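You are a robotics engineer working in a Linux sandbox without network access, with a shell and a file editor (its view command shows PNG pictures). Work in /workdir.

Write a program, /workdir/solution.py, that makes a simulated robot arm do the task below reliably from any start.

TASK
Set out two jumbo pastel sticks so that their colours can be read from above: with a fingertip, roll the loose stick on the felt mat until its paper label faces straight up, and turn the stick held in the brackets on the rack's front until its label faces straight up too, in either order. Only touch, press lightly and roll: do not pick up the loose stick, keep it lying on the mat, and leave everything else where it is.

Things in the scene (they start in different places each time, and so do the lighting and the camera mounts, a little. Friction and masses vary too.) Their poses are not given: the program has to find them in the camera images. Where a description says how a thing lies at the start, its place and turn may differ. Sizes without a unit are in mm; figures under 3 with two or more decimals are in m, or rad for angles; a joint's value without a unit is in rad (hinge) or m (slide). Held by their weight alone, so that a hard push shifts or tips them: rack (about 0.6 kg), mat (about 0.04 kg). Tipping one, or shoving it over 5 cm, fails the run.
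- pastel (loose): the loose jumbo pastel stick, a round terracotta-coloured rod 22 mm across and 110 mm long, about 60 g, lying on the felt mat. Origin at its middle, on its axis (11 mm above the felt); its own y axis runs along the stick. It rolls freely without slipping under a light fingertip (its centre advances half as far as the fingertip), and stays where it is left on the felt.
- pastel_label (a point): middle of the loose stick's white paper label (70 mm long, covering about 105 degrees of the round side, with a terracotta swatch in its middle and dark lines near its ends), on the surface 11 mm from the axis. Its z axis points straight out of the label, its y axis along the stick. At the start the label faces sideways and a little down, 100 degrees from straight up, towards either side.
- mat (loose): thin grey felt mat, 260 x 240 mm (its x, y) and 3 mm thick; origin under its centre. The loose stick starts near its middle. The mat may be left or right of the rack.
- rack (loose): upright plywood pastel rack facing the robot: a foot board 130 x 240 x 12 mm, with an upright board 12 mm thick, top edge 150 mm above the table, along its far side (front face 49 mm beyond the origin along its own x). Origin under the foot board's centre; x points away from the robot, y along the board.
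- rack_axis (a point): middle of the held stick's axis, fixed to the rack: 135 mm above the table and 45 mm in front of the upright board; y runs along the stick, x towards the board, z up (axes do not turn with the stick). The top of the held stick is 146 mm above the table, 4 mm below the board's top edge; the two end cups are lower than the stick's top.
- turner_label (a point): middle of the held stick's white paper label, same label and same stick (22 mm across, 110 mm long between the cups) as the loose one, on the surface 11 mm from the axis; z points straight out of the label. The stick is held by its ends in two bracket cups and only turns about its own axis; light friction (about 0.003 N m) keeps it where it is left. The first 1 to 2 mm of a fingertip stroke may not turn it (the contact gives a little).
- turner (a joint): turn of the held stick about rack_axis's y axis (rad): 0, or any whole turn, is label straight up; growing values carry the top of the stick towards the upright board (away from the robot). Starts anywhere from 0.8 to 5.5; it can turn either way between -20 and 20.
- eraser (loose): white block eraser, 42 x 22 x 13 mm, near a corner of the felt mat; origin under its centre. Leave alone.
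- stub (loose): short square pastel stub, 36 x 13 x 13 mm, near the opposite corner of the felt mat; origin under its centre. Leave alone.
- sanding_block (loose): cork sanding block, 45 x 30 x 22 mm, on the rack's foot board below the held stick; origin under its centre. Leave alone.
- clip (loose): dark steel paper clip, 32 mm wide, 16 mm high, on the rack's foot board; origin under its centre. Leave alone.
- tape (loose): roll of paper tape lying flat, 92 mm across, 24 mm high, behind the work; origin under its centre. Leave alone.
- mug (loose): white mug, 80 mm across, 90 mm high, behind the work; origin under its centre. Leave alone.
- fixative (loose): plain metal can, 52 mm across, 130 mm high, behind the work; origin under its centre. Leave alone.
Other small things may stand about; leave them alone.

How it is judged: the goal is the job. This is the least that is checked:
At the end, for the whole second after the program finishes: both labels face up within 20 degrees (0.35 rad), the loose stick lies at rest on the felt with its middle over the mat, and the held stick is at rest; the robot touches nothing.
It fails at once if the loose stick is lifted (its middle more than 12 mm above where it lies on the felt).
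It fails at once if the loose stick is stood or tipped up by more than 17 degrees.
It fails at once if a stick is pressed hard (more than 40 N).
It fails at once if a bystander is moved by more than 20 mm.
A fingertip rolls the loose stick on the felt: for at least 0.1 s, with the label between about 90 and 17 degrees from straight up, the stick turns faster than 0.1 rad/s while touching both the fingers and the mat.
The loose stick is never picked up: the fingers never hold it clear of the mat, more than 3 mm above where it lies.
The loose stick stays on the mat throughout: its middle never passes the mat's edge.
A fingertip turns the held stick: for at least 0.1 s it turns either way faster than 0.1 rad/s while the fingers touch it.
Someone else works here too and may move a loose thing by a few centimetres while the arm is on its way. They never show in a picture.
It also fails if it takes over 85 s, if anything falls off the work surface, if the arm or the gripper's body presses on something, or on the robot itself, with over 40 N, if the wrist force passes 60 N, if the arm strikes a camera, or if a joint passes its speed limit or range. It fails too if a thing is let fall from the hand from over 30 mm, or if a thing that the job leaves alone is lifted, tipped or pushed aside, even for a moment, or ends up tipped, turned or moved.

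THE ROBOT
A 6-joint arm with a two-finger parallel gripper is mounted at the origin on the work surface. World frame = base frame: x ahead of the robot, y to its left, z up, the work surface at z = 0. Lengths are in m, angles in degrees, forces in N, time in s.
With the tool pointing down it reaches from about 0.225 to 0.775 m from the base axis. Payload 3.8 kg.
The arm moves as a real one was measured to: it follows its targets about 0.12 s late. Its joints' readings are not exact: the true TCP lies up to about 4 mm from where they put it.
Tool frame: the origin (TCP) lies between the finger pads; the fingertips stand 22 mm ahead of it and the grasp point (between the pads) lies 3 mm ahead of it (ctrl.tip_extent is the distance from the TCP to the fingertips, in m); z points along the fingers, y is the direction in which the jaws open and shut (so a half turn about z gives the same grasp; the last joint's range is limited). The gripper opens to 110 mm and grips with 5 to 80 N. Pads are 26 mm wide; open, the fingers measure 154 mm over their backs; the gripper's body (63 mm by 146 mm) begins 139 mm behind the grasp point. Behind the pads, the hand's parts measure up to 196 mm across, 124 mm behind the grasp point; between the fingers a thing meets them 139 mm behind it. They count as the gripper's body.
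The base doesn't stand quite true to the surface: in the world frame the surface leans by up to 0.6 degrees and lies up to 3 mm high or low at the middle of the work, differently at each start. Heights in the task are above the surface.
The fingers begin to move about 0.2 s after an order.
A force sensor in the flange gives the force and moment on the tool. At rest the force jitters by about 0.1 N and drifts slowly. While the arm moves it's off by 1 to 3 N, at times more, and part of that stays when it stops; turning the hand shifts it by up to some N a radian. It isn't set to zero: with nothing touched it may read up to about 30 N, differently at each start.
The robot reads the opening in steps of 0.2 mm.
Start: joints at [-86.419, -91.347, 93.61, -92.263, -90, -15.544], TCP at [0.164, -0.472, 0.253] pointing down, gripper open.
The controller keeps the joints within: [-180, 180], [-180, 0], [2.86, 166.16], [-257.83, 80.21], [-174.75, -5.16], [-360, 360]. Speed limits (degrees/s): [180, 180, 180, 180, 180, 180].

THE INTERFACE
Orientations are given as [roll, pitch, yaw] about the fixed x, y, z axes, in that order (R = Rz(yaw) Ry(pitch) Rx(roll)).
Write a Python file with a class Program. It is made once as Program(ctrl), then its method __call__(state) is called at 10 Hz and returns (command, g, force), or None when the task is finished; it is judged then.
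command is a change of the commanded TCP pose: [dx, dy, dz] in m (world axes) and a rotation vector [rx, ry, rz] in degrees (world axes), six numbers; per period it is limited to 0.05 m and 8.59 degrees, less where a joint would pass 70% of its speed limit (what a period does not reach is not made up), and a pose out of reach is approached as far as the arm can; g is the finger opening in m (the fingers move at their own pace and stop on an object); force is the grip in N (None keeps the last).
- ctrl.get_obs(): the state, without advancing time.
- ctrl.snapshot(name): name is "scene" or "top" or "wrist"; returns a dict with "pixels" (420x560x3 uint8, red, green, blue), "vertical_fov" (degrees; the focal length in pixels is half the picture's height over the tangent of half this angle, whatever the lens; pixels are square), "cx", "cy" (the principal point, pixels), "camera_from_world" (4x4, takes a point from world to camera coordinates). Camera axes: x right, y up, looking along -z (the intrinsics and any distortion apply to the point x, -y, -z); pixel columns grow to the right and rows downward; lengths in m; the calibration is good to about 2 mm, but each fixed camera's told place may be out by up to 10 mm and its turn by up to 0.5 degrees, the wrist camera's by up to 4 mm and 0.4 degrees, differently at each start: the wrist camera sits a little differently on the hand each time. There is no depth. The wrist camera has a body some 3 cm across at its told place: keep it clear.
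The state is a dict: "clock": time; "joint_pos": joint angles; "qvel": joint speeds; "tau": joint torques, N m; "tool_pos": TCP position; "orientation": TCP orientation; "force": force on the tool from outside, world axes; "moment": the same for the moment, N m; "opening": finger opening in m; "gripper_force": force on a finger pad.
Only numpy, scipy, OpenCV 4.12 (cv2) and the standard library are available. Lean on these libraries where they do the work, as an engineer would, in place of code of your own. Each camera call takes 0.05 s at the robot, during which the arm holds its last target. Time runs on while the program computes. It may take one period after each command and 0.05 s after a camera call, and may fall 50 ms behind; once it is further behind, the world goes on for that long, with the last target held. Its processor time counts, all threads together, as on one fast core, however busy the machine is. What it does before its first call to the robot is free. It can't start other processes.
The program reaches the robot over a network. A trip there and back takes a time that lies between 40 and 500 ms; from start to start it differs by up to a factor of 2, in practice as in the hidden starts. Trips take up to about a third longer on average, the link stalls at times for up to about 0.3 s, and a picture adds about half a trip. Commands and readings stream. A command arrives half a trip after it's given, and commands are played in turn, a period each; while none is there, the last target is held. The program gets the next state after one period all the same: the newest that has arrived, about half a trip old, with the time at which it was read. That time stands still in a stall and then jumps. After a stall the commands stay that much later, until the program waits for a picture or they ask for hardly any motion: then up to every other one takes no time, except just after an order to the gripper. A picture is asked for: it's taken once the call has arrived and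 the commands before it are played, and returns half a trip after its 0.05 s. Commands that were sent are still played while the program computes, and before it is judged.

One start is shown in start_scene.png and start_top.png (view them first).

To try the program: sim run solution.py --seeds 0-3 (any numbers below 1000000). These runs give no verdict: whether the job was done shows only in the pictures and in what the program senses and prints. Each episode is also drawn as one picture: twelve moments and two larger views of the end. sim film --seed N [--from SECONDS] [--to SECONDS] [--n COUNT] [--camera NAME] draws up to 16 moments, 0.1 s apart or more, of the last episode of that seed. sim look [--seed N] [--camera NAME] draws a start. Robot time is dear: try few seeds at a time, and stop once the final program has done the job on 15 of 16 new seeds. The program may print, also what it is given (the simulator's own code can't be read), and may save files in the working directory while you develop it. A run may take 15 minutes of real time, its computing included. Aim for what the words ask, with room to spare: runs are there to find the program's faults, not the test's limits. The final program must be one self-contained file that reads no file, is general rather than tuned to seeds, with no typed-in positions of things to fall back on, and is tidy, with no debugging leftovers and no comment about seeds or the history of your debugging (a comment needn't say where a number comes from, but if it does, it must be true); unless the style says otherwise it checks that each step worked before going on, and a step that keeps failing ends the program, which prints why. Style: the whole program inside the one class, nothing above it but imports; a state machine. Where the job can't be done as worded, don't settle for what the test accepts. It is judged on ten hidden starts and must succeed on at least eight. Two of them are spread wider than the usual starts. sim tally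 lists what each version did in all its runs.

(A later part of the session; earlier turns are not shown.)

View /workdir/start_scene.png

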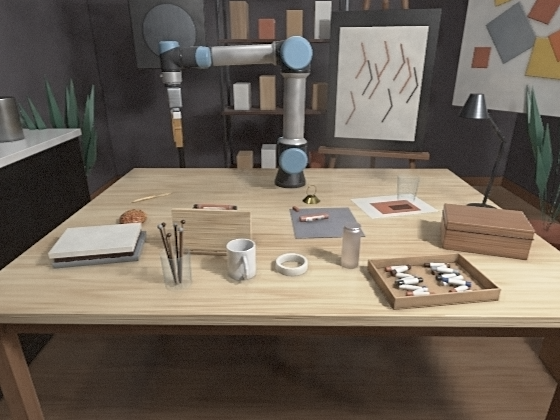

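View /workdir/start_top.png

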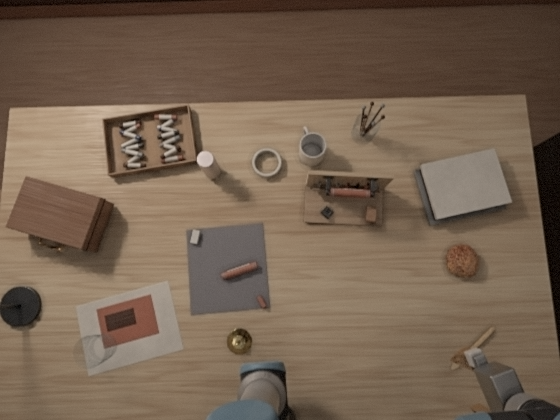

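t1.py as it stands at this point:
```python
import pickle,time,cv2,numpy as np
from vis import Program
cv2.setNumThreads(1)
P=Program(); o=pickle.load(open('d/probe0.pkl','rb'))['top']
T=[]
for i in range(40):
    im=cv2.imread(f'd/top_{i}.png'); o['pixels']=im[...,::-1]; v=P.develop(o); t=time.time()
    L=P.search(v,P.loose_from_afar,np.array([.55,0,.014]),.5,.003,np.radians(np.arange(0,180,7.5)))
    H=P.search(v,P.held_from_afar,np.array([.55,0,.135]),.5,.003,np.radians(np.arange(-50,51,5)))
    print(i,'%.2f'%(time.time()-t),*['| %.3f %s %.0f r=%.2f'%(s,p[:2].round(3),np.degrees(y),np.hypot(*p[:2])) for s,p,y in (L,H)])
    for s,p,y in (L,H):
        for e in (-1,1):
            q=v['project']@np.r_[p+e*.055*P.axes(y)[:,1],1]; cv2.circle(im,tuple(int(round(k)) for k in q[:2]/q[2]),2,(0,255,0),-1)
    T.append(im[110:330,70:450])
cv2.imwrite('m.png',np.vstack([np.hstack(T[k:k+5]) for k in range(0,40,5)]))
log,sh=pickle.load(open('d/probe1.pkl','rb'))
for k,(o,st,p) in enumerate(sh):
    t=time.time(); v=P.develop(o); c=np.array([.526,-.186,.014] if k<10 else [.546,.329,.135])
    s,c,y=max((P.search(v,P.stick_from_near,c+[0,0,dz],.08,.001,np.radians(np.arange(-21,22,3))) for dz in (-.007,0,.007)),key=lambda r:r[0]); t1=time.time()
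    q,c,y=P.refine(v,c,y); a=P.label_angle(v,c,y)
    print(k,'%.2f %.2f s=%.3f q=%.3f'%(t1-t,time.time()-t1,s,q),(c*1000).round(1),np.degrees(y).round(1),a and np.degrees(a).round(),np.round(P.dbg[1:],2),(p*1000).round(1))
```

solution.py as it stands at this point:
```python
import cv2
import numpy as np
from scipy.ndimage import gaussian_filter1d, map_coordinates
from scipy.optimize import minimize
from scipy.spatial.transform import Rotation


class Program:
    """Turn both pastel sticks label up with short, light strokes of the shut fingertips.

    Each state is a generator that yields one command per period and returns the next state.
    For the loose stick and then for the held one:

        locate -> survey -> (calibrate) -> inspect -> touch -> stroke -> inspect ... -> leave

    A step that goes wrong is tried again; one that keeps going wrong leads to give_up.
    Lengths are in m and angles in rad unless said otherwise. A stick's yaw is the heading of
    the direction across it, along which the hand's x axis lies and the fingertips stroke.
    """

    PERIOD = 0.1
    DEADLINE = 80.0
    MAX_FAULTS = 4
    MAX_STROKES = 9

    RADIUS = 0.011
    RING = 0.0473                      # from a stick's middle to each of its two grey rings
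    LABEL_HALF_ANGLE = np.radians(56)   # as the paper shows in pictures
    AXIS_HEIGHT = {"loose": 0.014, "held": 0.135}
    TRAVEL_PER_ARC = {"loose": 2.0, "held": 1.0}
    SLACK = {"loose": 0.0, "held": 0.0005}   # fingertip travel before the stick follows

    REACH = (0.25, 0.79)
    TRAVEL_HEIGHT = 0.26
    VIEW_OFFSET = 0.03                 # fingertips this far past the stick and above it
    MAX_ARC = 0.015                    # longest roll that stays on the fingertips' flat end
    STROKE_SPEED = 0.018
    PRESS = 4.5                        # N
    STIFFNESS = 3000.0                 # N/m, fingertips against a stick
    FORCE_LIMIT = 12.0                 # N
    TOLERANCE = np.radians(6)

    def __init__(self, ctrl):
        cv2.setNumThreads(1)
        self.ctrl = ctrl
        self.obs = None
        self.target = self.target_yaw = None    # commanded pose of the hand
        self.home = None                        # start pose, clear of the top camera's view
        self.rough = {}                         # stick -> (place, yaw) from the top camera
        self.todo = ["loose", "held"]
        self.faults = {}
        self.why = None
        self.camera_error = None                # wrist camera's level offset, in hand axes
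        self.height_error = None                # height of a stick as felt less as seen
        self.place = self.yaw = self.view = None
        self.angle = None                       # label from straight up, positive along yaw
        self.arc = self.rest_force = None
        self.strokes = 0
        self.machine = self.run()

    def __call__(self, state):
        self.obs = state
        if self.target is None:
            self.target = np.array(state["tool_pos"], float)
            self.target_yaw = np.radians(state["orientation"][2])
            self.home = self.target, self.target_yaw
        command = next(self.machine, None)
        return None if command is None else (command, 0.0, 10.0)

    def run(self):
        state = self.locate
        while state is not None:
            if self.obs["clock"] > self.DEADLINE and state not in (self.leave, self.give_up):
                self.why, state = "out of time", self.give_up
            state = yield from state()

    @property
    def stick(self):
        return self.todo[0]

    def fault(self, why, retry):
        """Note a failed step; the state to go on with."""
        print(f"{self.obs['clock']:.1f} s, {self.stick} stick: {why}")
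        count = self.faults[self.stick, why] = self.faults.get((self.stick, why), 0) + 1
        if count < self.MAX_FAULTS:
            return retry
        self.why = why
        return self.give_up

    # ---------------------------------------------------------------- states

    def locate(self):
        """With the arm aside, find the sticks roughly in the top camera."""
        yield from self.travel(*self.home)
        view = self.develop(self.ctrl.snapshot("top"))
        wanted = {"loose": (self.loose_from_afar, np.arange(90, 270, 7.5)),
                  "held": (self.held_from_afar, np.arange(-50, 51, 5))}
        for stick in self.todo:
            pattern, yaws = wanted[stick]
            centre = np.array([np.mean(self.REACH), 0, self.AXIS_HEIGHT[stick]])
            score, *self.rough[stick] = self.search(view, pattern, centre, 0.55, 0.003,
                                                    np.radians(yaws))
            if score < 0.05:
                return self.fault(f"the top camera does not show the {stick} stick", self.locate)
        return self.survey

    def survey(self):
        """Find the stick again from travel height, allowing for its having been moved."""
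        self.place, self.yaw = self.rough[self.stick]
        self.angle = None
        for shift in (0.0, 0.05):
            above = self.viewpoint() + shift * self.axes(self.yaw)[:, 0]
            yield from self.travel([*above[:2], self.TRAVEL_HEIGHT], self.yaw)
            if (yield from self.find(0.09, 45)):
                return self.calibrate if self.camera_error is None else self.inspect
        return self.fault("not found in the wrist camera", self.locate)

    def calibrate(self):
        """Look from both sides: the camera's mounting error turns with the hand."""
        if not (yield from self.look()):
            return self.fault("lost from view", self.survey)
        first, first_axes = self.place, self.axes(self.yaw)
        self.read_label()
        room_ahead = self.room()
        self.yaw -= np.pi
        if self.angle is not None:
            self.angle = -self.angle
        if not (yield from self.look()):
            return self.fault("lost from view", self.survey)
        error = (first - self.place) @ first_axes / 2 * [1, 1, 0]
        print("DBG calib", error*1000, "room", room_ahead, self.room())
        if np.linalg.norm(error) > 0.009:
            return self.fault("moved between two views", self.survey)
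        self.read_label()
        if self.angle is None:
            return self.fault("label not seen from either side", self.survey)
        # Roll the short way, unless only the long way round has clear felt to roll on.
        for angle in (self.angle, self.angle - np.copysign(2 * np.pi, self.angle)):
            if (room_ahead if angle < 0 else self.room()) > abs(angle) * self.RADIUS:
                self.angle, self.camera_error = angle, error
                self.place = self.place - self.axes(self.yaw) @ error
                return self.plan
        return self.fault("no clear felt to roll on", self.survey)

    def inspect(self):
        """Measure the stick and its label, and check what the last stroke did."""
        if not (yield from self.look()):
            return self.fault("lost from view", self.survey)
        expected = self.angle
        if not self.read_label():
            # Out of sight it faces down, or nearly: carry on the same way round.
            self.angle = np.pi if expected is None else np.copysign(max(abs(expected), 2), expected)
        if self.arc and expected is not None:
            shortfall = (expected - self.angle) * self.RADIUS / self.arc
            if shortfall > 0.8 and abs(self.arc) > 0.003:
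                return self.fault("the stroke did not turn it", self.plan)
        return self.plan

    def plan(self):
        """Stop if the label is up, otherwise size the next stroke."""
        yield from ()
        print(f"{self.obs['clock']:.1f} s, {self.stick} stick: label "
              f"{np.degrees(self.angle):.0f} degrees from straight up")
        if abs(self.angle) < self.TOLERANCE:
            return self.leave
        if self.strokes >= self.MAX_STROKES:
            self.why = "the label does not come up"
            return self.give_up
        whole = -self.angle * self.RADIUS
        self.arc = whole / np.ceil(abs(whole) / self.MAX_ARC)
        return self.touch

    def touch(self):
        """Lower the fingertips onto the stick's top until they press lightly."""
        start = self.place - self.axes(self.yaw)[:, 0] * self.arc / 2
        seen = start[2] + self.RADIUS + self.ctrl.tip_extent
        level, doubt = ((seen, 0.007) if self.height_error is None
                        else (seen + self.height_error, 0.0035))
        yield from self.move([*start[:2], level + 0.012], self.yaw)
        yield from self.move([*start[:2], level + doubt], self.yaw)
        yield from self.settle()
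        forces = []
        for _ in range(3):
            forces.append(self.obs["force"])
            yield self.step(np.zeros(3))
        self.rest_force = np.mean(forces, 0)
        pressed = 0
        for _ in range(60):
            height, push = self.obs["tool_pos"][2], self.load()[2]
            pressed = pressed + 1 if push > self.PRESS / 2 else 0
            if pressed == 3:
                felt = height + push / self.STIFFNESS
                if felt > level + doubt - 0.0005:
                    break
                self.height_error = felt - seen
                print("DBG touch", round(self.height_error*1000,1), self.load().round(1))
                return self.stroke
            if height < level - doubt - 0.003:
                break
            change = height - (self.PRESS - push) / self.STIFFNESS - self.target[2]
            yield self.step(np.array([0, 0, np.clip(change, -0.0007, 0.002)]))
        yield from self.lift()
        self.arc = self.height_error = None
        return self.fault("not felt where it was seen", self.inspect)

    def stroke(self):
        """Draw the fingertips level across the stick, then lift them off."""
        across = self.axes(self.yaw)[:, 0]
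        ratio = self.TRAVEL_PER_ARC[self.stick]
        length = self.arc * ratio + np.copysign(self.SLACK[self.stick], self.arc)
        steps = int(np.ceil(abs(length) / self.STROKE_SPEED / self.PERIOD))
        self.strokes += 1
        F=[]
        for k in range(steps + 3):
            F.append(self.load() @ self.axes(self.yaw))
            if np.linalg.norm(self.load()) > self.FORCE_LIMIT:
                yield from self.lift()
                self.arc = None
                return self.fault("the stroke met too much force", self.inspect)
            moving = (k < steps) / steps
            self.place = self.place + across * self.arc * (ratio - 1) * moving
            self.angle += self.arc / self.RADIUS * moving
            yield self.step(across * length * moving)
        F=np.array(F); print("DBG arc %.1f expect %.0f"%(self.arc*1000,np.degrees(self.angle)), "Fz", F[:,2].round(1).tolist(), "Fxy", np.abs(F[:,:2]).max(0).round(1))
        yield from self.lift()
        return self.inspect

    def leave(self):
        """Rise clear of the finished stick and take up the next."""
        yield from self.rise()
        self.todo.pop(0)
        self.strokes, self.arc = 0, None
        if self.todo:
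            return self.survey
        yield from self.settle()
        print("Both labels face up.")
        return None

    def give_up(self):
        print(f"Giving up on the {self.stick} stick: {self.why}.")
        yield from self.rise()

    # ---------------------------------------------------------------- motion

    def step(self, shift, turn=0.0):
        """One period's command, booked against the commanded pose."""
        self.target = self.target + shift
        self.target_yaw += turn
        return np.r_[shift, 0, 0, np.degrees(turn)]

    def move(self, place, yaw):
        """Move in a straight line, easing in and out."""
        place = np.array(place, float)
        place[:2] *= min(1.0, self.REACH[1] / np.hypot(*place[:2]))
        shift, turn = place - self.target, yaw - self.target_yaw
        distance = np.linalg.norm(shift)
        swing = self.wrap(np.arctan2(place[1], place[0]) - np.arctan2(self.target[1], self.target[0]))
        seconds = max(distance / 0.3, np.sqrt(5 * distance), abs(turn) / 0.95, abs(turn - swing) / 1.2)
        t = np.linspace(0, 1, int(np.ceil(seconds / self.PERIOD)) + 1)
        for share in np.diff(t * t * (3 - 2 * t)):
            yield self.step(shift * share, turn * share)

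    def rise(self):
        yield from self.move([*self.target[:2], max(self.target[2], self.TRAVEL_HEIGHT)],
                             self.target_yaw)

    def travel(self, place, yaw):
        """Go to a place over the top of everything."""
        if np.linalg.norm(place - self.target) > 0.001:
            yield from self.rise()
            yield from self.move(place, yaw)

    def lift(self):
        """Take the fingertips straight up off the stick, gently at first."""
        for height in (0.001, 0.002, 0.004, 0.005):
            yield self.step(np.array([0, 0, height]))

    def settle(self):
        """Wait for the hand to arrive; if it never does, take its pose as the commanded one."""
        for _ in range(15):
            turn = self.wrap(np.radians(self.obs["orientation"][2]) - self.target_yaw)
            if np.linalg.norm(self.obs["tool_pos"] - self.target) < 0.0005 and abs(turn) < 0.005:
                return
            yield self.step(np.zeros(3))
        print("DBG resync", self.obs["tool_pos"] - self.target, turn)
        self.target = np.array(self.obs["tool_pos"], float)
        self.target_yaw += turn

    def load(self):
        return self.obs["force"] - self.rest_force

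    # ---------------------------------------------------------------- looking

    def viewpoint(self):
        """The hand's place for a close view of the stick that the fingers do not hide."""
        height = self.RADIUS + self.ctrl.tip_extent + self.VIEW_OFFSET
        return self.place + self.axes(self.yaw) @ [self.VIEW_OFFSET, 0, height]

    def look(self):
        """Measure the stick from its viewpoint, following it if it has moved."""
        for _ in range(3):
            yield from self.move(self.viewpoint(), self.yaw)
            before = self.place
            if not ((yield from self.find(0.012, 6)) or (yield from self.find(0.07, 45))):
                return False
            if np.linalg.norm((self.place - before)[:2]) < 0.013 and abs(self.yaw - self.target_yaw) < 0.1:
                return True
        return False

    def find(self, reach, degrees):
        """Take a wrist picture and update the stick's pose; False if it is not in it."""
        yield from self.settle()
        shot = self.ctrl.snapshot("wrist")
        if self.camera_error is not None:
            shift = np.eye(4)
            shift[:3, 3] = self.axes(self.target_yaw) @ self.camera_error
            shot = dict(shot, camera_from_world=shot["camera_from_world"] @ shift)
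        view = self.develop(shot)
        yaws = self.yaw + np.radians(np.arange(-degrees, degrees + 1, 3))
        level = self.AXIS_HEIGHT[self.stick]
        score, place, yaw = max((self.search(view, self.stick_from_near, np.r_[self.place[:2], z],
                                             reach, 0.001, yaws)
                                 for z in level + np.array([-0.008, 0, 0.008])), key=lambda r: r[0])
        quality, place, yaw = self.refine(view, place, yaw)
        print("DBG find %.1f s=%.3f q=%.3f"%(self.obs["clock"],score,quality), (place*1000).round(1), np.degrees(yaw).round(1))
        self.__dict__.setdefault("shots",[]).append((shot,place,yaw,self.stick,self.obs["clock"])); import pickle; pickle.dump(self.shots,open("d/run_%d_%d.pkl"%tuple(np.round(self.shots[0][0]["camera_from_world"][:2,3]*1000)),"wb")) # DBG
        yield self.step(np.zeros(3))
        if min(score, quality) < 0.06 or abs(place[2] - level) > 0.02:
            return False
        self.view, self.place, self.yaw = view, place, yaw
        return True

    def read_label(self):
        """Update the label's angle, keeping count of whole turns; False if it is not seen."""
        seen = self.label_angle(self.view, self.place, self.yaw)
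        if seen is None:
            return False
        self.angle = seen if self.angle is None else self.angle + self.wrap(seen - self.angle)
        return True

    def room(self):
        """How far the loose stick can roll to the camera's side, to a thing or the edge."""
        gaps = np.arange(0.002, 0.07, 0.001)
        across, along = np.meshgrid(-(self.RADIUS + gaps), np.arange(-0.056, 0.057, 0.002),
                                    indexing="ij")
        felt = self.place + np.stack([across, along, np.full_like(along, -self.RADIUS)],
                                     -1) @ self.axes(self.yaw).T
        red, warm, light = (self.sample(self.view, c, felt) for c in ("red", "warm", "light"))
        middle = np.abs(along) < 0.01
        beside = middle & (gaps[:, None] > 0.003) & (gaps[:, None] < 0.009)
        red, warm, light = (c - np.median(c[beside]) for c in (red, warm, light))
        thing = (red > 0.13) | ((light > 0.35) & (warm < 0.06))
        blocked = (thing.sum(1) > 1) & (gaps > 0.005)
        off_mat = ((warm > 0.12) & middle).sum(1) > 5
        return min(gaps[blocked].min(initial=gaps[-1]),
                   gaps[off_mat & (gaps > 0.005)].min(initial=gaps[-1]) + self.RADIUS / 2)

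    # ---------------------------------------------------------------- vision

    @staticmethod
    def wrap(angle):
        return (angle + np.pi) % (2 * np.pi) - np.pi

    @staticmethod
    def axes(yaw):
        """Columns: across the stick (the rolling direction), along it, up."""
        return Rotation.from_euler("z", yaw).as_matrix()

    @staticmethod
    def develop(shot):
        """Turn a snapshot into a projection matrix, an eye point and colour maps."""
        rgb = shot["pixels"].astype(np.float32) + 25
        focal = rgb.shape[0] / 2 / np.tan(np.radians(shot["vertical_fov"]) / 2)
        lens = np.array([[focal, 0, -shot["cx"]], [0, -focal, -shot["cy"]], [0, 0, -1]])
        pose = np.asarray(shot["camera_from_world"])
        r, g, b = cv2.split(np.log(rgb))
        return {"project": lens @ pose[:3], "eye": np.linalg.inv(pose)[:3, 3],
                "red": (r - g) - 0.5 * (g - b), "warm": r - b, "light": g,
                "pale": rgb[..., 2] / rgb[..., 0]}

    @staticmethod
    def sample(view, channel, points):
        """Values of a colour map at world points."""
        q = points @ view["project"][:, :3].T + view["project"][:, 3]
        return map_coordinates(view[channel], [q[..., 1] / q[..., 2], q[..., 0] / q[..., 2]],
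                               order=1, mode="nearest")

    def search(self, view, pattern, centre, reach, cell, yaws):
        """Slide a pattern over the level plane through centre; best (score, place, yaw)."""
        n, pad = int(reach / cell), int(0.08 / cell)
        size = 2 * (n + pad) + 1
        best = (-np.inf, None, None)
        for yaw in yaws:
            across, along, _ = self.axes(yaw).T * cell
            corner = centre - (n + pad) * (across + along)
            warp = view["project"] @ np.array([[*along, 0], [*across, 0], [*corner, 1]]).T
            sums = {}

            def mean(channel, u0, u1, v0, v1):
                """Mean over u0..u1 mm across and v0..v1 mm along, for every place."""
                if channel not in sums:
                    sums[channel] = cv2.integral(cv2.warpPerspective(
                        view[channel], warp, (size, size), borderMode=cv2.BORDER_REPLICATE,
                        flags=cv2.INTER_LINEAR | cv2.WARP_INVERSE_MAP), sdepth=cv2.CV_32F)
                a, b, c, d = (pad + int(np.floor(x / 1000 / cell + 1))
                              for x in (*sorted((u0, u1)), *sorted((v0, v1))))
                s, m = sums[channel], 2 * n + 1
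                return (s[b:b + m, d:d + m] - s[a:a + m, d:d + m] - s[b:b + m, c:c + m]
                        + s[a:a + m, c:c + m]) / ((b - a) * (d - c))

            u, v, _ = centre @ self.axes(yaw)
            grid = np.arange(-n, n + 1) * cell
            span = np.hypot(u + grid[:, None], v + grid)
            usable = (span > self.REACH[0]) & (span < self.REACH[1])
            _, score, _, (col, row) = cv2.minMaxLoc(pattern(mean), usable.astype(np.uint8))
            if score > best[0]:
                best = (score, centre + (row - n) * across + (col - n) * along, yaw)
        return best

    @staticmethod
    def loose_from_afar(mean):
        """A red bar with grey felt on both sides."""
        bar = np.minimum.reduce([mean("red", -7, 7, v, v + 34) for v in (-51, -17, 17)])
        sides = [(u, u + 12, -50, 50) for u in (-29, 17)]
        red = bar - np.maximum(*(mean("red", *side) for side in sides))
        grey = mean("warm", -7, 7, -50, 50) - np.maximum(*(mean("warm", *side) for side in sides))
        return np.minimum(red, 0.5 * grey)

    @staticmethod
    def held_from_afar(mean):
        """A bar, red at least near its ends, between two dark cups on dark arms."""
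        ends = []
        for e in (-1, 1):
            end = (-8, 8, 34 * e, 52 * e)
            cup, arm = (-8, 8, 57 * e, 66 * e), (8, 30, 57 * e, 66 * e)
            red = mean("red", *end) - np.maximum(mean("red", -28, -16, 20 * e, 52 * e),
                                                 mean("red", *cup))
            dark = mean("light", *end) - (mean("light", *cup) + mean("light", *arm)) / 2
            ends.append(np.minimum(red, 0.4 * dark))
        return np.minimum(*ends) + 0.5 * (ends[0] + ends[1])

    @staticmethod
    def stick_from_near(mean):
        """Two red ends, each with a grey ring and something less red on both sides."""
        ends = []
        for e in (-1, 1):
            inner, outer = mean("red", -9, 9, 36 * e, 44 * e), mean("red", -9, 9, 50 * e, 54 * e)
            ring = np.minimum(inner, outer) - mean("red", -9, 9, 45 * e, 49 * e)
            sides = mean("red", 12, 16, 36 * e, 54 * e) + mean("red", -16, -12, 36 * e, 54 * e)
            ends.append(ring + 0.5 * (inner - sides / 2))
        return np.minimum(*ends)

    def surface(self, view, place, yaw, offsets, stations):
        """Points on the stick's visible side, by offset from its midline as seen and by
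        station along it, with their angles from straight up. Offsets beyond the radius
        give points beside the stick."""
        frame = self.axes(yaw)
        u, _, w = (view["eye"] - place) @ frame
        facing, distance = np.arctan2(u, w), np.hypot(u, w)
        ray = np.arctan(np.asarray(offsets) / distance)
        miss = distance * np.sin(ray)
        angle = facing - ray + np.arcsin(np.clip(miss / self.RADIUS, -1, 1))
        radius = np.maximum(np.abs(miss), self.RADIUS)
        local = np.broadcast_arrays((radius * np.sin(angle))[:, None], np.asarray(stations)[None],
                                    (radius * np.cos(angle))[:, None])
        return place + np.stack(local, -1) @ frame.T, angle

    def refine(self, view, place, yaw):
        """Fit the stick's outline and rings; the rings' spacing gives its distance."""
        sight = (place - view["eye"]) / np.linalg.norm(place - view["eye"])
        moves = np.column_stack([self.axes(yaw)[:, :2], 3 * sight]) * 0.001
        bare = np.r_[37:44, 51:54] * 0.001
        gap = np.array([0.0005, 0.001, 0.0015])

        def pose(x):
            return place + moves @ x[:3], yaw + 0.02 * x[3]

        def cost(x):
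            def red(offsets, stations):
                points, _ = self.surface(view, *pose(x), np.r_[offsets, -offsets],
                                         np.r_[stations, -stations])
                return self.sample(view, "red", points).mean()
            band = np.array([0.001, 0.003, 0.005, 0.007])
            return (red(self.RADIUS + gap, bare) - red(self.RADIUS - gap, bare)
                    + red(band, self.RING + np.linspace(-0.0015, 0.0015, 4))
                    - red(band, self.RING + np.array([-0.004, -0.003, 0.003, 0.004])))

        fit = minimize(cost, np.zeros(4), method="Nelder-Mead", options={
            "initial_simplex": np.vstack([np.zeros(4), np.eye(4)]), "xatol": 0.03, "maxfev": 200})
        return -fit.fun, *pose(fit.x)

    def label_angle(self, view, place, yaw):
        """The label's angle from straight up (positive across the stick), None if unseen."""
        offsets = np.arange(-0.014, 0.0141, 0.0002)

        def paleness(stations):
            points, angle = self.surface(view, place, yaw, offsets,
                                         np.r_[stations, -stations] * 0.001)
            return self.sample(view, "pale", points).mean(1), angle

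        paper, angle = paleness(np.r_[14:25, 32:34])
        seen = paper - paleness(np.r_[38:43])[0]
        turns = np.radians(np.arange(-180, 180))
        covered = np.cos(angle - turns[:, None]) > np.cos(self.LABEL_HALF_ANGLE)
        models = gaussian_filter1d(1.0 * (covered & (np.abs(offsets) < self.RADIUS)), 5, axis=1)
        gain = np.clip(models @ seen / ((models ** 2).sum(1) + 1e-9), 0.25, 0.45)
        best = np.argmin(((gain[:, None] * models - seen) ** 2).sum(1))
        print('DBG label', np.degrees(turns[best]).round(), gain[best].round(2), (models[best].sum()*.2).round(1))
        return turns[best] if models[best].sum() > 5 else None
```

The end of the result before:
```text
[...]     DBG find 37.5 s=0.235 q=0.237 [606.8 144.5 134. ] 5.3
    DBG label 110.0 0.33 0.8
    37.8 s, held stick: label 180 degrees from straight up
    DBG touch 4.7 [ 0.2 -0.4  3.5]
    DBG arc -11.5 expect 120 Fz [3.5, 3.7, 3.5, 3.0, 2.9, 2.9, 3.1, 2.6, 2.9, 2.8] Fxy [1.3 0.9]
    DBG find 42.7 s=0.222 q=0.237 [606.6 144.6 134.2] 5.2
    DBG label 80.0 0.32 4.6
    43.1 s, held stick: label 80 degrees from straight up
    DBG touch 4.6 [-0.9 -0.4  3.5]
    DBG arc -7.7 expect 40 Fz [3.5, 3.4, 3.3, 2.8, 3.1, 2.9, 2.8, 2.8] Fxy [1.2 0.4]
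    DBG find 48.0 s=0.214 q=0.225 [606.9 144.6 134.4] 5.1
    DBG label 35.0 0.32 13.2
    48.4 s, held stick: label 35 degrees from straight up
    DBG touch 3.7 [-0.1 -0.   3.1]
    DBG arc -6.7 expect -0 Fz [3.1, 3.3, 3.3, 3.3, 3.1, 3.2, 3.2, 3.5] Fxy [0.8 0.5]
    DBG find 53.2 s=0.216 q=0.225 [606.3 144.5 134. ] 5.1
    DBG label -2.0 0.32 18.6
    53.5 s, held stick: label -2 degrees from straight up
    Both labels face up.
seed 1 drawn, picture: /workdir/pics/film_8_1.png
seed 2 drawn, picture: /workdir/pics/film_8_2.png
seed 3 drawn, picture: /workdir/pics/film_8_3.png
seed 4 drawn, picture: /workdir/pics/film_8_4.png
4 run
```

```bash
cd /workdir; cat > t4.py <<'E'
import pickle,cv2,numpy as np,glob,os
from solution import Program
P=Program(None); rows=[]
for f in sorted(glob.glob('d/run_*.pkl'),key=os.path.getmtime):
  r=[]
  for shot,place,yaw,stick,t in pickle.load(open(f,'rb'))[1:3]:
    v=P.develop(shot); P.view,P.place,P.yaw=v,place,yaw; print(f,P.room())
    q=v['project']@np.r_[place,1]; c=q[:2]/q[2]; c=(float(c[0]),float(c[1])-35)
    crop=lambda im:cv2.resize(cv2.getRectSubPix(np.ascontiguousarray(im),(180,130),c),None,fx=1.7,fy=1.7)
    g=lambda x:cv2.cvtColor(np.clip(x*600+60,0,255).astype(np.uint8),8)
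    r+=[crop(shot['pixels'][...,::-1]),crop(g(v['red'])),crop(g(v['warm']))]
  rows.append(np.hstack(r))
cv2.imwrite('m.png',np.vstack(rows))
E
python3 t4.py
```

View /workdir/m.png

```text
d/run_-369_-533.pkl 0.069
d/run_-369_-533.pkl 0.069
d/run_36_-504.pkl 0.069
d/run_36_-504.pkl 0.0635
d/run_362_-313.pkl 0.069
d/run_362_-313.pkl 0.006
d/run_-612_-201.pkl 0.069
d/run_-612_-201.pkl 0.006
```

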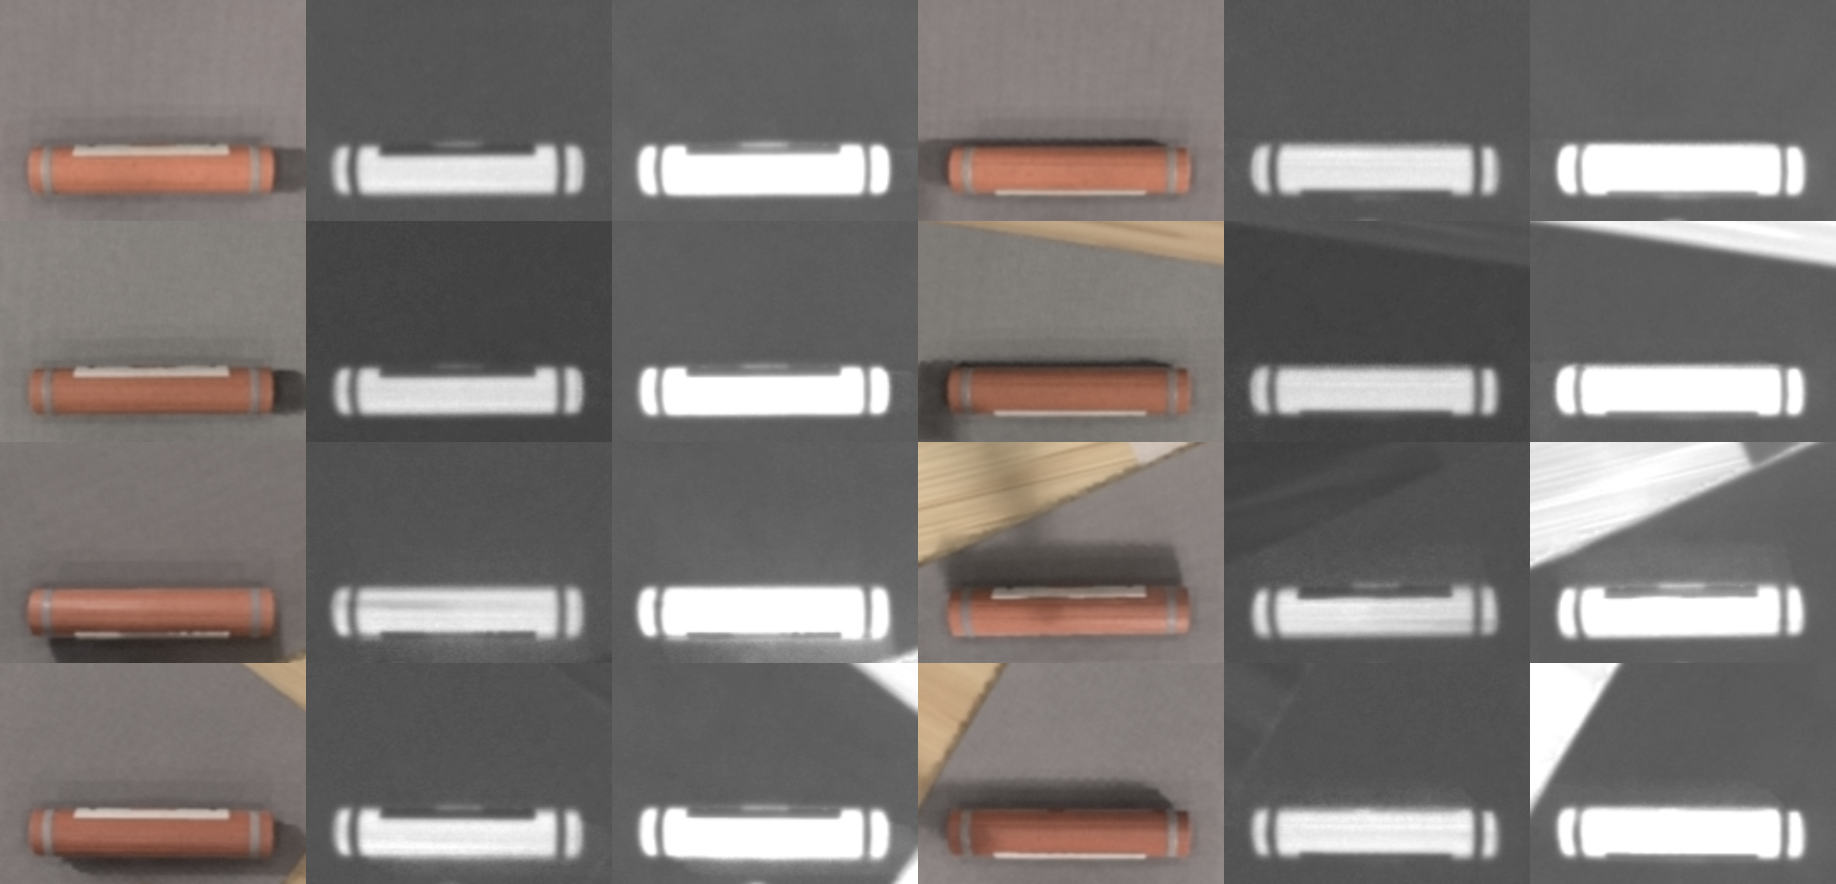

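```bash
cd /workdir; python3 - <<'E'
s=open('solution.py').read()
def rep(a,b):
    global s
    assert a in s,a
    s=s.replace(a,b)
a=s.index("    def room(self):"); b=s.index("    # ---------------------------------------------------------------- vision")
s=s[:a]+'''    def room(self):
        """How far the loose stick can safely roll towards the camera's side."""
        gaps = np.arange(0.005, 0.075, 0.001)
        across, along = np.meshgrid(-self.RADIUS - gaps, np.arange(-0.056, 0.057, 0.002),
                                    indexing="ij")
        floor = np.stack([across, along, np.full_like(along, -self.RADIUS)], -1)
        floor = self.place + floor @ self.axes(self.yaw).T
        red, warm, light = (self.sample(self.view, c, floor) for c in ("red", "warm", "light"))
        felt = warm < np.percentile(warm, 5) + 0.08
        stub = red > np.median(red[felt]) + 0.13
        eraser = (light > np.percentile(light[felt], 75) + 0.25) & (warm < warm[felt].max() + 0.05)
        off_mat = ~felt & (np.abs(along) < 0.009)
        blocked = ((stub | eraser).sum(1) > 1) | (off_mat.sum(1) > 6)
        return gaps[blocked].min(initial=gaps[-1]) - 0.003

'''+s[b:]
rep('''    SLACK = {"loose": 0.0, "held": 0.0005}   # fingertip travel before the stick follows\n''','')
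rep("self.arc * ratio + np.copysign(self.SLACK[self.stick], self.arc)","self.arc * ratio")
rep("np.radians(6)","np.radians(7)"); rep("DEADLINE = 80.0","DEADLINE = 79.0")
rep('''        self.angle = None
        for shift''','''        self.angle = self.arc = None
        if self.stick == "loose":
            self.camera_error = None
        for shift''')
rep('''        self.read_label()
        if self.angle is None:
            return self.fault("label not seen from either side", self.survey)
''','''        if self.angle is None or self.angle < 0:    # unless the first view was the better one
            self.read_label()
        if self.angle is None:
            self.angle = np.pi
''')
rep("                return self.plan\n","                return self.plan()\n")
rep('''did not turn it", self.plan)
        return self.plan
''','''did not turn it", self.plan())
        return self.plan()
''')
rep('''        """Stop if the label is up, otherwise size the next stroke."""
        yield from ()
''','''        """The state to go on with: leave if the label is up, else touch, with a stroke sized."""
''')
rep("self.strokes, self.arc = 0, None","self.strokes = 0")
rep('''        if score < 0.05:''','''        if score < 0.05:''')
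rep('''            if score < 0.05:''','''            print("DBG top", stick, round(score,3), (self.rough[stick][0]*1000).round(), np.degrees(self.rough[stick][1]).round())
            if score < 0.05:''')
open('solution.py','w').write(s)
E
python3 t4.py; cat > t5.py <<'E'
# room() against real obstacles: pretend the stick lies near the eraser, the stub and the mat's edge
import pickle,numpy as np
from solution import Program
P=Program(None); log,sh=pickle.load(open('d/probe1.pkl','rb')); o=sh[5][0]; P.view=P.develop(o)
f=210/np.tan(np.radians(o['vertical_fov']/2)); W=np.linalg.inv(o['camera_from_world'])
def bp(u,v,z):
    r=W[:3,:3]@[(u-o['cx'])/f,-(v-o['cy'])/f,-1]; return W[:3,3]+r*(z-W[2,3])/r[2]
e=bp(392,215,.015); print('eraser',e)
for d in (.035,.045,.06):
    P.place=np.array([e[0],e[1]-d,.017])+[-.03,0,0]; P.yaw=-np.pi/2; print(d,P.room())
o=sh[4][0]; o=sh[2][0]; P.view=P.develop(o); W=np.linalg.inv(o['camera_from_world']); e=bp(197,13,.015); print('stub',e)
for d in (.035,.045,.06):
    P.place=np.array([e[0]+d,e[1]+.04,.017]); P.yaw=0; print(d,P.room())
E
python3 t5.py; rm d/run_*; sim run solution.py --seeds 10,11,20,24,31,34 | grep -v -e "DBG arc" -e "DBG label"
```

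```text
d/run_-369_-533.pkl 0.07100000000000001
d/run_-369_-533.pkl 0.07100000000000001
d/run_36_-504.pkl 0.07100000000000001
d/run_36_-504.pkl 0.05499999999999999
d/run_362_-313.pkl 0.07100000000000001
d/run_362_-313.pkl 0.03899999999999999
d/run_-612_-201.pkl 0.07100000000000001
d/run_-612_-201.pkl 0.07100000000000001
eraser [ 0.59579964 -0.06847677  0.015     ]
0.035 0.013000000000000001
0.045 0.023000000000000003
0.06 0.038
stub [ 0.36772099 -0.21932169  0.015     ]
0.035 0.014000000000000002
0.045 0.024
0.06 0.03899999999999999
seed 10: ran (40.68 s, 0.65 s of it while the program computed)
  peaks (forces smoothed over 0.04 s; joint_speed as a share of its limit): {'wrist_N': 3.72, 'joint_speed': 0.45}
  printed:
    DBG top loose 0.138 [ 565. -175.   14.] 150.0
    DBG top held 0.14 [529. 144. 135.] 0.0
    DBG find 2.8 s=0.139 q=0.106 [ 567.1 -172.    10.9] 148.5
    DBG find 4.5 s=0.242 q=0.230 [ 566.8 -172.8   13.2] 150.1
    DBG find 8.5 s=0.237 q=0.233 [ 566.8 -180.6   13.3] -30.6
    DBG calib [ 1.96394679 -3.34298137 -0.        ] room 0.07100000000000001 0.07100000000000001
    8.8 s, loose stick: label 99 degrees from straight up
    DBG touch 3.1 [-0.4 -0.1  3.7]
    DBG find 14.0 s=0.244 q=0.236 [ 558.1 -171.6   13.4] -30.4
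    14.2 s, loose stick: label 52 degrees from straight up
    DBG touch 2.7 [-0.   0.3  3.2]
    DBG find 19.4 s=0.231 q=0.236 [ 549.5 -166.5   13.6] -30.8
    19.7 s, loose stick: label -5 degrees from straight up
    DBG find 22.3 s=0.192 q=0.199 [526.  150.7 133.8] -3.9
    DBG find 23.6 s=0.210 q=0.241 [525.7 150.8 135. ] -4.1
    23.9 s, held stick: label 180 degrees from straight up
    DBG touch 3.1 [-0.3 -0.2  3.4]
    DBG find 28.4 s=0.227 q=0.242 [525.9 150.7 134.7] -3.9
    28.6 s, held stick: label 99 degrees from straight up
    DBG touch 3.7 [0.1 0.3 3.5]
    DBG find 33.1 s=0.217 q=0.246 [525.7 150.7 135.1] -4.0
    33.4 s, held stick: label 50 degrees from straight up
    DBG touch 3.0 [-0.7  0.3  3.3]
    DBG find 38.1 s=0.210 q=0.243 [525.6 150.7 135. ] -4.1
    38.4 s, held stick: label -3 degrees from straight up
    Both labels face up.
seed 11: ran (31.94 s, 0.61 s of it while the program computed)
  peaks (forces smoothed over 0.04 s; joint_speed as a share of its limit): {'wrist_N': 3.99, 'joint_speed': 0.43}
  printed:
    DBG top loose 0.121 [ 667. -210.   14.] 90.0
    DBG top held 0.101 [418. 156. 135.] 0.0
    DBG find 2.9 s=0.138 q=0.116 [ 675.3 -202.3    8. ] 92.5
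    DBG find 4.8 s=0.249 q=0.237 [ 676.  -203.2   11. ] 92.8
    DBG find 8.8 s=0.250 q=0.245 [ 679.2 -208.9   10.5] -87.7
    DBG calib [2.93008984 1.43792307 0.        ] room 0.07100000000000001 0.07100000000000001
    9.0 s, loose stick: label 101 degrees from straight up
    DBG touch 3.0 [ 0.2 -0.2  3.2]
    DBG find 14.1 s=0.252 q=0.244 [ 677.  -195.9   10.3] -87.6
    14.4 s, loose stick: label 52 degrees from straight up
    DBG touch 3.2 [-0.5  0.1  3.4]
    DBG find 19.6 s=0.245 q=0.239 [ 676.6 -185.7   10.6] -87.8
    19.9 s, loose stick: label -3 degrees from straight up
    DBG find 22.9 s=0.189 q=0.166 [429.4 158.4 128.3] 9.8
    DBG find 24.3 s=0.221 q=0.228 [428.8 157.9 128.9] 9.7
    24.6 s, held stick: label 51 degrees from straight up
    DBG touch 2.2 [-0.3  0.4  3.9]
    DBG find 29.4 s=0.229 q=0.228 [428.9 157.9 128.4] 9.5
    29.7 s, held stick: label -5 degrees from straight up
    Both labels face up.
seed 20: ran (47.55 s, 0.42 s of it while the program computed)
  peaks (forces smoothed over 0.04 s; joint_speed as a share of its limit): {'wrist_N': 4.31, 'joint_speed': 0.44}
  printed:
    DBG top loose 0.159 [430.  75.  14.] 172.0
    DBG top held 0.145 [ 514. -207.  135.] -5.0
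    DBG find 3.0 s=0.139 q=0.116 [428.9  83.6  10.6] 171.2
    DBG find 4.6 s=0.238 q=0.232 [429.3  82.9  13.8] 171.0
    DBG find 8.5 s=0.236 q=0.234 [429.1  81.8  14.2] -8.8
    DBG calib [-0.01848655 -0.52604792 -0.        ] room 0.07100000000000001 0.031000000000000003
    8.8 s, loose stick: label -99 degrees from straight up
    DBG touch -0.8 [-0.7 -0.2  3.9]
    DBG find 14.9 s=0.218 q=0.236 [439.1  80.9  14.4] -8.8
    15.2 s, loose stick: label -49 degrees from straight up
    DBG touch -0.9 [-0.9 -0.1  3.6]
    DBG find 20.4 s=0.218 q=0.234 [448.9  79.4  14.5] -8.7
    20.6 s, loose stick: label -0 degrees from straight up
    DBG find 23.2 s=0.160 q=0.175 [ 515.2 -196.2  136.4] -8.2
    DBG find 24.7 s=0.190 q=0.213 [ 514.6 -196.1  137. ] -8.2
    24.9 s, held stick: label 180 degrees from straight up
    DBG touch 0.0 [-0.5  0.5  3.5]
    DBG find 29.6 s=0.190 q=0.217 [ 514.7 -196.   137.4] -8.5
    30.0 s, held stick: label 120 degrees from straight up
    DBG touch -0.3 [0.2 0.4 3.7]
    DBG find 35.0 s=0.189 q=0.215 [ 514.5 -196.   137.3] -8.4
    35.3 s, held stick: label 65 degrees from straight up
    DBG touch -0.3 [-0.9  0.7  3.4]
    DBG find 40.3 s=0.184 q=0.218 [ 514.6 -196.   137.5] -8.5
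    40.6 s, held stick: label -7 degrees from straight up
    DBG touch -0.3 [-0.7 -0.1  3.6]
    DBG find 45.0 s=0.183 q=0.213 [ 514.4 -195.9  137.6] -8.4
    45.3 s, held stick: label 3 degrees from straight up
    Both labels face up.
seed 24: ran (39.31 s, 0.61 s of it while the program computed)
  peaks (forces smoothed over 0.04 s; joint_speed as a share of its limit): {'wrist_N': 3.94, 'joint_speed': 0.5}
  printed:
    DBG top loose 0.122 [455. 405.  14.] 105.0
    DBG top held 0.139 [ 502. -253.  135.] -30.0
    DBG find 4.2 s=0.116 q=0.105 [463.4 393.3  13.6] 104.8
    DBG find 6.0 s=0.187 q=0.203 [462.5 393.4  16.8] 105.4
    DBG find 9.8 s=0.185 q=0.217 [453.4 397.6  16.5] -75.2
    DBG calib [-3.25151947 -3.80162883  0.        ] room 0.07100000000000001 0.030000000000000002
    10.1 s, loose stick: label -101 degrees from straight up
    DBG touch 2.0 [-0.6 -1.   3.3]
    DBG find 15.6 s=0.178 q=0.207 [460.5 385.9  16.2] -75.6
    15.9 s, loose stick: label -47 degrees from straight up
    DBG touch 2.2 [-0.1 -0.4  3.6]
    DBG find 21.4 s=0.172 q=0.206 [463.1 377.   16.2] -75.2
    21.7 s, loose stick: label 1 degrees from straight up
    DBG find 25.2 s=0.182 q=0.160 [ 513.5 -260.7  130.3] -33.4
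    DBG find 26.5 s=0.228 q=0.216 [ 513.5 -260.4  131.5] -33.4
    26.8 s, held stick: label 102 degrees from straight up
    DBG touch 2.7 [0.2 0.4 3.2]
    DBG find 31.5 s=0.220 q=0.214 [ 513.5 -260.2  131.7] -33.4
    31.9 s, held stick: label 47 degrees from straight up
    DBG touch 2.8 [0.4 0.4 3.4]
    DBG find 36.7 s=0.211 q=0.217 [ 513.4 -260.2  131.7] -33.4
    37.0 s, held stick: label -4 degrees from straight up
    Both labels face up.
seed 31: ran (37.84 s, 0.53 s of it while the program computed)
  peaks (forces smoothed over 0.04 s; joint_speed as a share of its limit): {'wrist_N': 4.07, 'joint_speed': 0.47}
  printed:
    DBG top loose 0.131 [468. 348.  14.] 210.0
    DBG top held 0.204 [ 549. -275.  135.] -15.0
    DBG find 3.8 s=0.163 q=0.135 [458.4 338.4  13.4] 206.5
    DBG find 5.5 s=0.247 q=0.262 [458.2 338.8  14.9] 206.9
    DBG find 9.4 s=0.268 q=0.269 [451.7 342.8  14.8] 26.8
    DBG calib [-1.98509385  3.26454107  0.        ] room 0.07100000000000001 0.07100000000000001
    9.6 s, loose stick: label -101 degrees from straight up
    DBG touch 1.1 [0.2 0.  3.5]
    DBG find 15.1 s=0.227 q=0.264 [463.8 345.5  15.3] 27.1
    15.4 s, loose stick: label -50 degrees from straight up
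    DBG touch 0.7 [-0.4 -0.2  3.5]
    DBG find 20.5 s=0.220 q=0.261 [472.7 350.3  15.4] 26.8
    20.8 s, loose stick: label 1 degrees from straight up
    DBG find 24.3 s=0.227 q=0.216 [ 538.2 -268.5  133.7] -24.6
    DBG find 25.6 s=0.264 q=0.262 [ 538.1 -268.9  134.4] -24.6
    25.9 s, held stick: label 180 degrees from straight up
    DBG touch 1.3 [-0.7  0.2  3.5]
    DBG find 30.4 s=0.235 q=0.263 [ 538.1 -268.7  134.4] -24.6
    30.6 s, held stick: label 48 degrees from straight up
    DBG touch 1.2 [-1.5  0.   3.2]
    DBG find 35.2 s=0.239 q=0.263 [ 538.1 -268.7  134.6] -24.7
    35.5 s, held stick: label -2 degrees from straight up
    Both labels face up.
seed 34: ran (32.8 s, 0.57 s of it while the program computed)
  peaks (forces smoothed over 0.04 s; joint_speed as a share of its limit): {'wrist_N': 4.04, 'joint_speed': 0.44}
  printed:
    DBG top loose 0.125 [ 486. -352.   14.] 135.0
    DBG top held 0.111 [574. 327. 135.] 0.0
    DBG find 2.2 s=0.132 q=0.108 [ 487.4 -340.     9.7] 135.3
    DBG find 3.9 s=0.231 q=0.231 [ 488.2 -340.1   11.2] 135.1
    DBG find 8.0 s=0.246 q=0.231 [ 489.1 -345.4   10.7] -45.2
    DBG calib [ 2.18566407 -1.55627982  0.        ] room 0.07100000000000001 0.07100000000000001
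    8.4 s, loose stick: label 102 degrees from straight up
    DBG touch 1.2 [-0.5 -0.1  3.3]
    DBG find 13.9 s=0.243 q=0.236 [ 481.4 -335.4   11.1] -45.0
    14.2 s, loose stick: label 52 degrees from straight up
    DBG touch 0.7 [0.2 0.4 3.1]
    DBG find 19.9 s=0.238 q=0.232 [ 474.  -328.2   10.8] -44.9
    20.2 s, loose stick: label -0 degrees from straight up
    DBG find 23.8 s=0.196 q=0.185 [579.2 333.3 132.5] 9.7
    DBG find 25.1 s=0.242 q=0.235 [579.4 332.9 133.2] 9.4
    25.4 s, held stick: label 51 degrees from straight up
    DBG touch 1.0 [-0.7 -0.5  3.3]
    DBG find 30.1 s=0.223 q=0.231 [579.4 332.9 133.4] 9.4
    30.5 s, held stick: label -5 degrees from straight up
    Both labels face up.
seed 10 drawn, picture: /workdir/pics/film_14_10.png
seed 11 drawn, picture: /workdir/pics/film_14_11.png
seed 20 drawn, picture: /workdir/pics/film_14_20.png
seed 24 drawn, picture: /workdir/pics/film_14_24.png
seed 31 drawn, picture: /workdir/pics/film_14_31.png
seed 34 drawn, picture: /workdir/pics/film_14_34.png
6 run
```

```bash
cd /workdir; cp solution.py dbg_version.py; python3 - <<'E'
s=open('solution.py').read()
def rep(a,b):
    global s
    assert a in s,a
    s=s.replace(a,b)
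s=''.join(l for l in s.splitlines(True) if 'DBG' not in l and l.strip()!='F=[]' and 'F.append' not in l)
rep('self.todo = ["loose", "held"]','self.todo = ["loose", "held", "loose"]  # the last visit is a check')
rep("for stick in self.todo:","for stick in sorted(set(self.todo)):")
rep("# stick -> (place, yaw) from the top camera","# stick -> (place, yaw) at which to look for it")
rep('''            if (yield from self.find(0.09, 45)):
                return self.calibrate if self.camera_error is None else self.inspect
''','''            if not (yield from self.find(0.09, 45)):
                continue
            if len(self.todo) == 1 and self.read_label() and abs(self.angle) < 2 * self.TOLERANCE:
                self.report()
                return self.leave
            return self.calibrate if self.stick == "loose" else self.inspect
''')
rep("        self.yaw -= np.pi\n","        self.yaw += -np.pi if self.yaw > 1 else np.pi   # keeps the last joint within its range\n")
rep('''        print(f"{self.obs['clock']:.1f} s, {self.stick} stick: label "
              f"{np.degrees(self.angle):.0f} degrees from straight up")
''','''        self.report()
''')
a=s.index("    def leave(self):"); b=s.index("    def give_up")
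s=s[:a]+'''    def leave(self):
        """Rise clear of the finished stick and take up the next."""
        yield from self.rise()
        self.rough[self.todo.pop(0)] = self.place, self.yaw
        self.strokes = 0
        if len(self.todo) == 1 and self.obs["clock"] > self.DEADLINE - 10:
            print("No time is left for a last look at the loose stick.")
            return self.finish
        return self.survey if self.todo else self.finish

    def finish(self):
        """Take the arm out of the view from above, time permitting."""
        if self.obs["clock"] < self.DEADLINE - 3:
            yield from self.travel(*self.home)
        yield from self.settle()
        print("Both labels face up.")

'''+s[b:]
rep('''            if self.obs["clock"] > self.DEADLINE and state not in (self.leave, self.give_up):
''','''            ending = state in (self.leave, self.finish, self.give_up)
            if self.obs["clock"] > self.DEADLINE and not ending:
''')
rep('''    def fault(self''','''    def report(self):
        print(f"{self.obs['clock']:.1f} s, {self.stick} stick: label "
              f"{round(np.degrees(self.angle))} degrees from straight up")

    def fault(self''')
rep('''    For the loose stick and then for the held one:

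        locate -> survey -> (calibrate) -> inspect -> touch -> stroke -> inspect ... -> leave
''','''
        locate
        loose stick:  survey -> calibrate -> (touch -> stroke -> inspect)* -> leave
        held stick:   survey -> inspect   -> (touch -> stroke -> inspect)* -> leave
        last check:   survey of the loose stick -> leave -> finish
''')
rep('''        swing = self.wrap(np.arctan2(place[1], place[0]) - np.arctan2(self.target[1], self.target[0]))
        seconds = max(distance / 0.3, np.sqrt(5 * distance), abs(turn) / 0.95, abs(turn - swing) / 1.2)
''','''        swing = np.arctan2(place[1], place[0]) - np.arctan2(self.target[1], self.target[0])
        seconds = max(distance / 0.3, np.sqrt(5 * distance), abs(turn) / 0.95,
                      abs(turn - swing) / 1.2)
''')
rep('''            if np.linalg.norm((self.place - before)[:2]) < 0.013 and abs(self.yaw - self.target_yaw) < 0.1:
''','''            moved = np.linalg.norm((self.place - before)[:2])
            if moved < 0.013 and abs(self.yaw - self.target_yaw) < 0.1:
''')
rep('''            if not ((yield from self.find(0.012, 6)) or (yield from self.find(0.07, 45))):
''','''            if not (yield from self.find(0.07, 30)):
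''')
open('solution.py','w').write(s)
# test copy: believed positions jump by 4 cm as though the thing had been moved
s+='''
    _survey, _viewpoint, _touch, _calibrate, _inspect = survey, viewpoint, touch, calibrate, inspect
    def jump(self, tag, size=0.04):
        seen = self.__dict__.setdefault("seen", set())
        if (tag, self.stick) in seen: return np.zeros(3)
        seen.add((tag, self.stick))
        rng = self.__dict__.setdefault("rng", np.random.default_rng(int(abs(self.rough["held"][0][1])*1e6)))
        a = rng.uniform(0, 6.28); d = size*np.array([np.cos(a), np.sin(a), 0])
        print("JUMP", tag, self.stick, (d @ self.axes(self.rough[self.stick][1])*1000).round()); return d
    def survey(self):
        p, y = self.rough[self.stick]; self.rough[self.stick] = p + self.jump("survey"), y
        return (yield from self._survey())
    def calibrate(self):
        self.place = self.place + self.jump("look"); return (yield from self._calibrate())
    def inspect(self):
        self.place = self.place + self.jump("look"); return (yield from self._inspect())
    def touch(self):
        if self.stick == "loose": self.place = self.place + self.jump("touch")
        return (yield from self._touch())
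'''
open('jumps.py','w').write(s)
E
sim run jumps.py --seeds 40-42
```

```text
seed 40: ran (64.55 s, 1.32 s of it while the program computed)
  peaks (forces smoothed over 0.04 s; joint_speed as a share of its limit): {'wrist_N': 3.82, 'joint_speed': 0.61}
  printed:
    JUMP survey loose [-24.  32.   0.]
    JUMP look loose [-30. -27.   0.]
    10.2 s, loose stick: label 101 degrees from straight up
    JUMP touch loose [ 29. -27.   0.]
    15.9 s, loose stick: not felt where it was seen
    18.3 s, loose stick: label 101 degrees from straight up
    24.1 s, loose stick: label 51 degrees from straight up
    29.5 s, loose stick: label -2 degrees from straight up
    JUMP survey held [31. 25.  0.]
    JUMP look held [ 12. -38.   0.]
    35.7 s, held stick: label 180 degrees from straight up
    40.8 s, held stick: label 120 degrees from straight up
    45.9 s, held stick: label 90 degrees from straight up
    51.3 s, held stick: label 43 degrees from straight up
    56.4 s, held stick: label -2 degrees from straight up
    59.3 s, loose stick: label -2 degrees from straight up
    Both labels face up.
seed 41: ran (63.75 s, 1.12 s of it while the program computed)
  peaks (forces smoothed over 0.04 s; joint_speed as a share of its limit): {'wrist_N': 5.66, 'joint_speed': 0.6}
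  printed:
    JUMP survey loose [ 38. -13.   0.]
    JUMP look loose [ 28. -28.   0.]
    10.9 s, loose stick: label -98 degrees from straight up
    JUMP touch loose [-25. -32.   0.]
    19.7 s, loose stick: label -84 degrees from straight up
    22.1 s, loose stick: not felt where it was seen
    23.2 s, loose stick: label -85 degrees from straight up
    30.0 s, loose stick: label -40 degrees from straight up
    35.2 s, loose stick: label 1 degrees from straight up
    JUMP survey held [40.  3.  0.]
    JUMP look held [-12. -38.   0.]
    41.1 s, held stick: label 180 degrees from straight up
    46.1 s, held stick: label 120 degrees from straight up
    51.1 s, held stick: label 62 degrees from straight up
    56.1 s, held stick: label -6 degrees from straight up
    58.9 s, loose stick: label 12 degrees from straight up
    Both labels face up.
seed 42: ran (58.63 s, 1.12 s of it while the program computed)
  peaks (forces smoothed over 0.04 s; joint_speed as a share of its limit): {'wrist_N': 3.95, 'joint_speed': 0.58}
  printed:
    JUMP survey loose [26. 31.  0.]
    JUMP look loose [18. 36.  0.]
    9.9 s, loose stick: label 106 degrees from straight up
    JUMP touch loose [-21. -34.   0.]
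    15.1 s, loose stick: not felt where it was seen
    17.4 s, loose stick: label 115 degrees from straight up
    23.6 s, loose stick: label 46 degrees from straight up
    29.0 s, loose stick: label -2 degrees from straight up
    JUMP survey held [ 36. -17.   0.]
    JUMP look held [-12.  38.   0.]
    35.0 s, held stick: label 180 degrees from straight up
    40.0 s, held stick: label 98 degrees from straight up
    45.2 s, held stick: label 47 degrees from straight up
    50.5 s, held stick: label -7 degrees from straight up
    53.2 s, loose stick: label 3 degrees from straight up
    Both labels face up.
seed 40 drawn, picture: /workdir/pics/film_17_40.png
seed 41 drawn, picture: /workdir/pics/film_17_41.png
seed 42 drawn, picture: /workdir/pics/film_17_42.png
3 run
```

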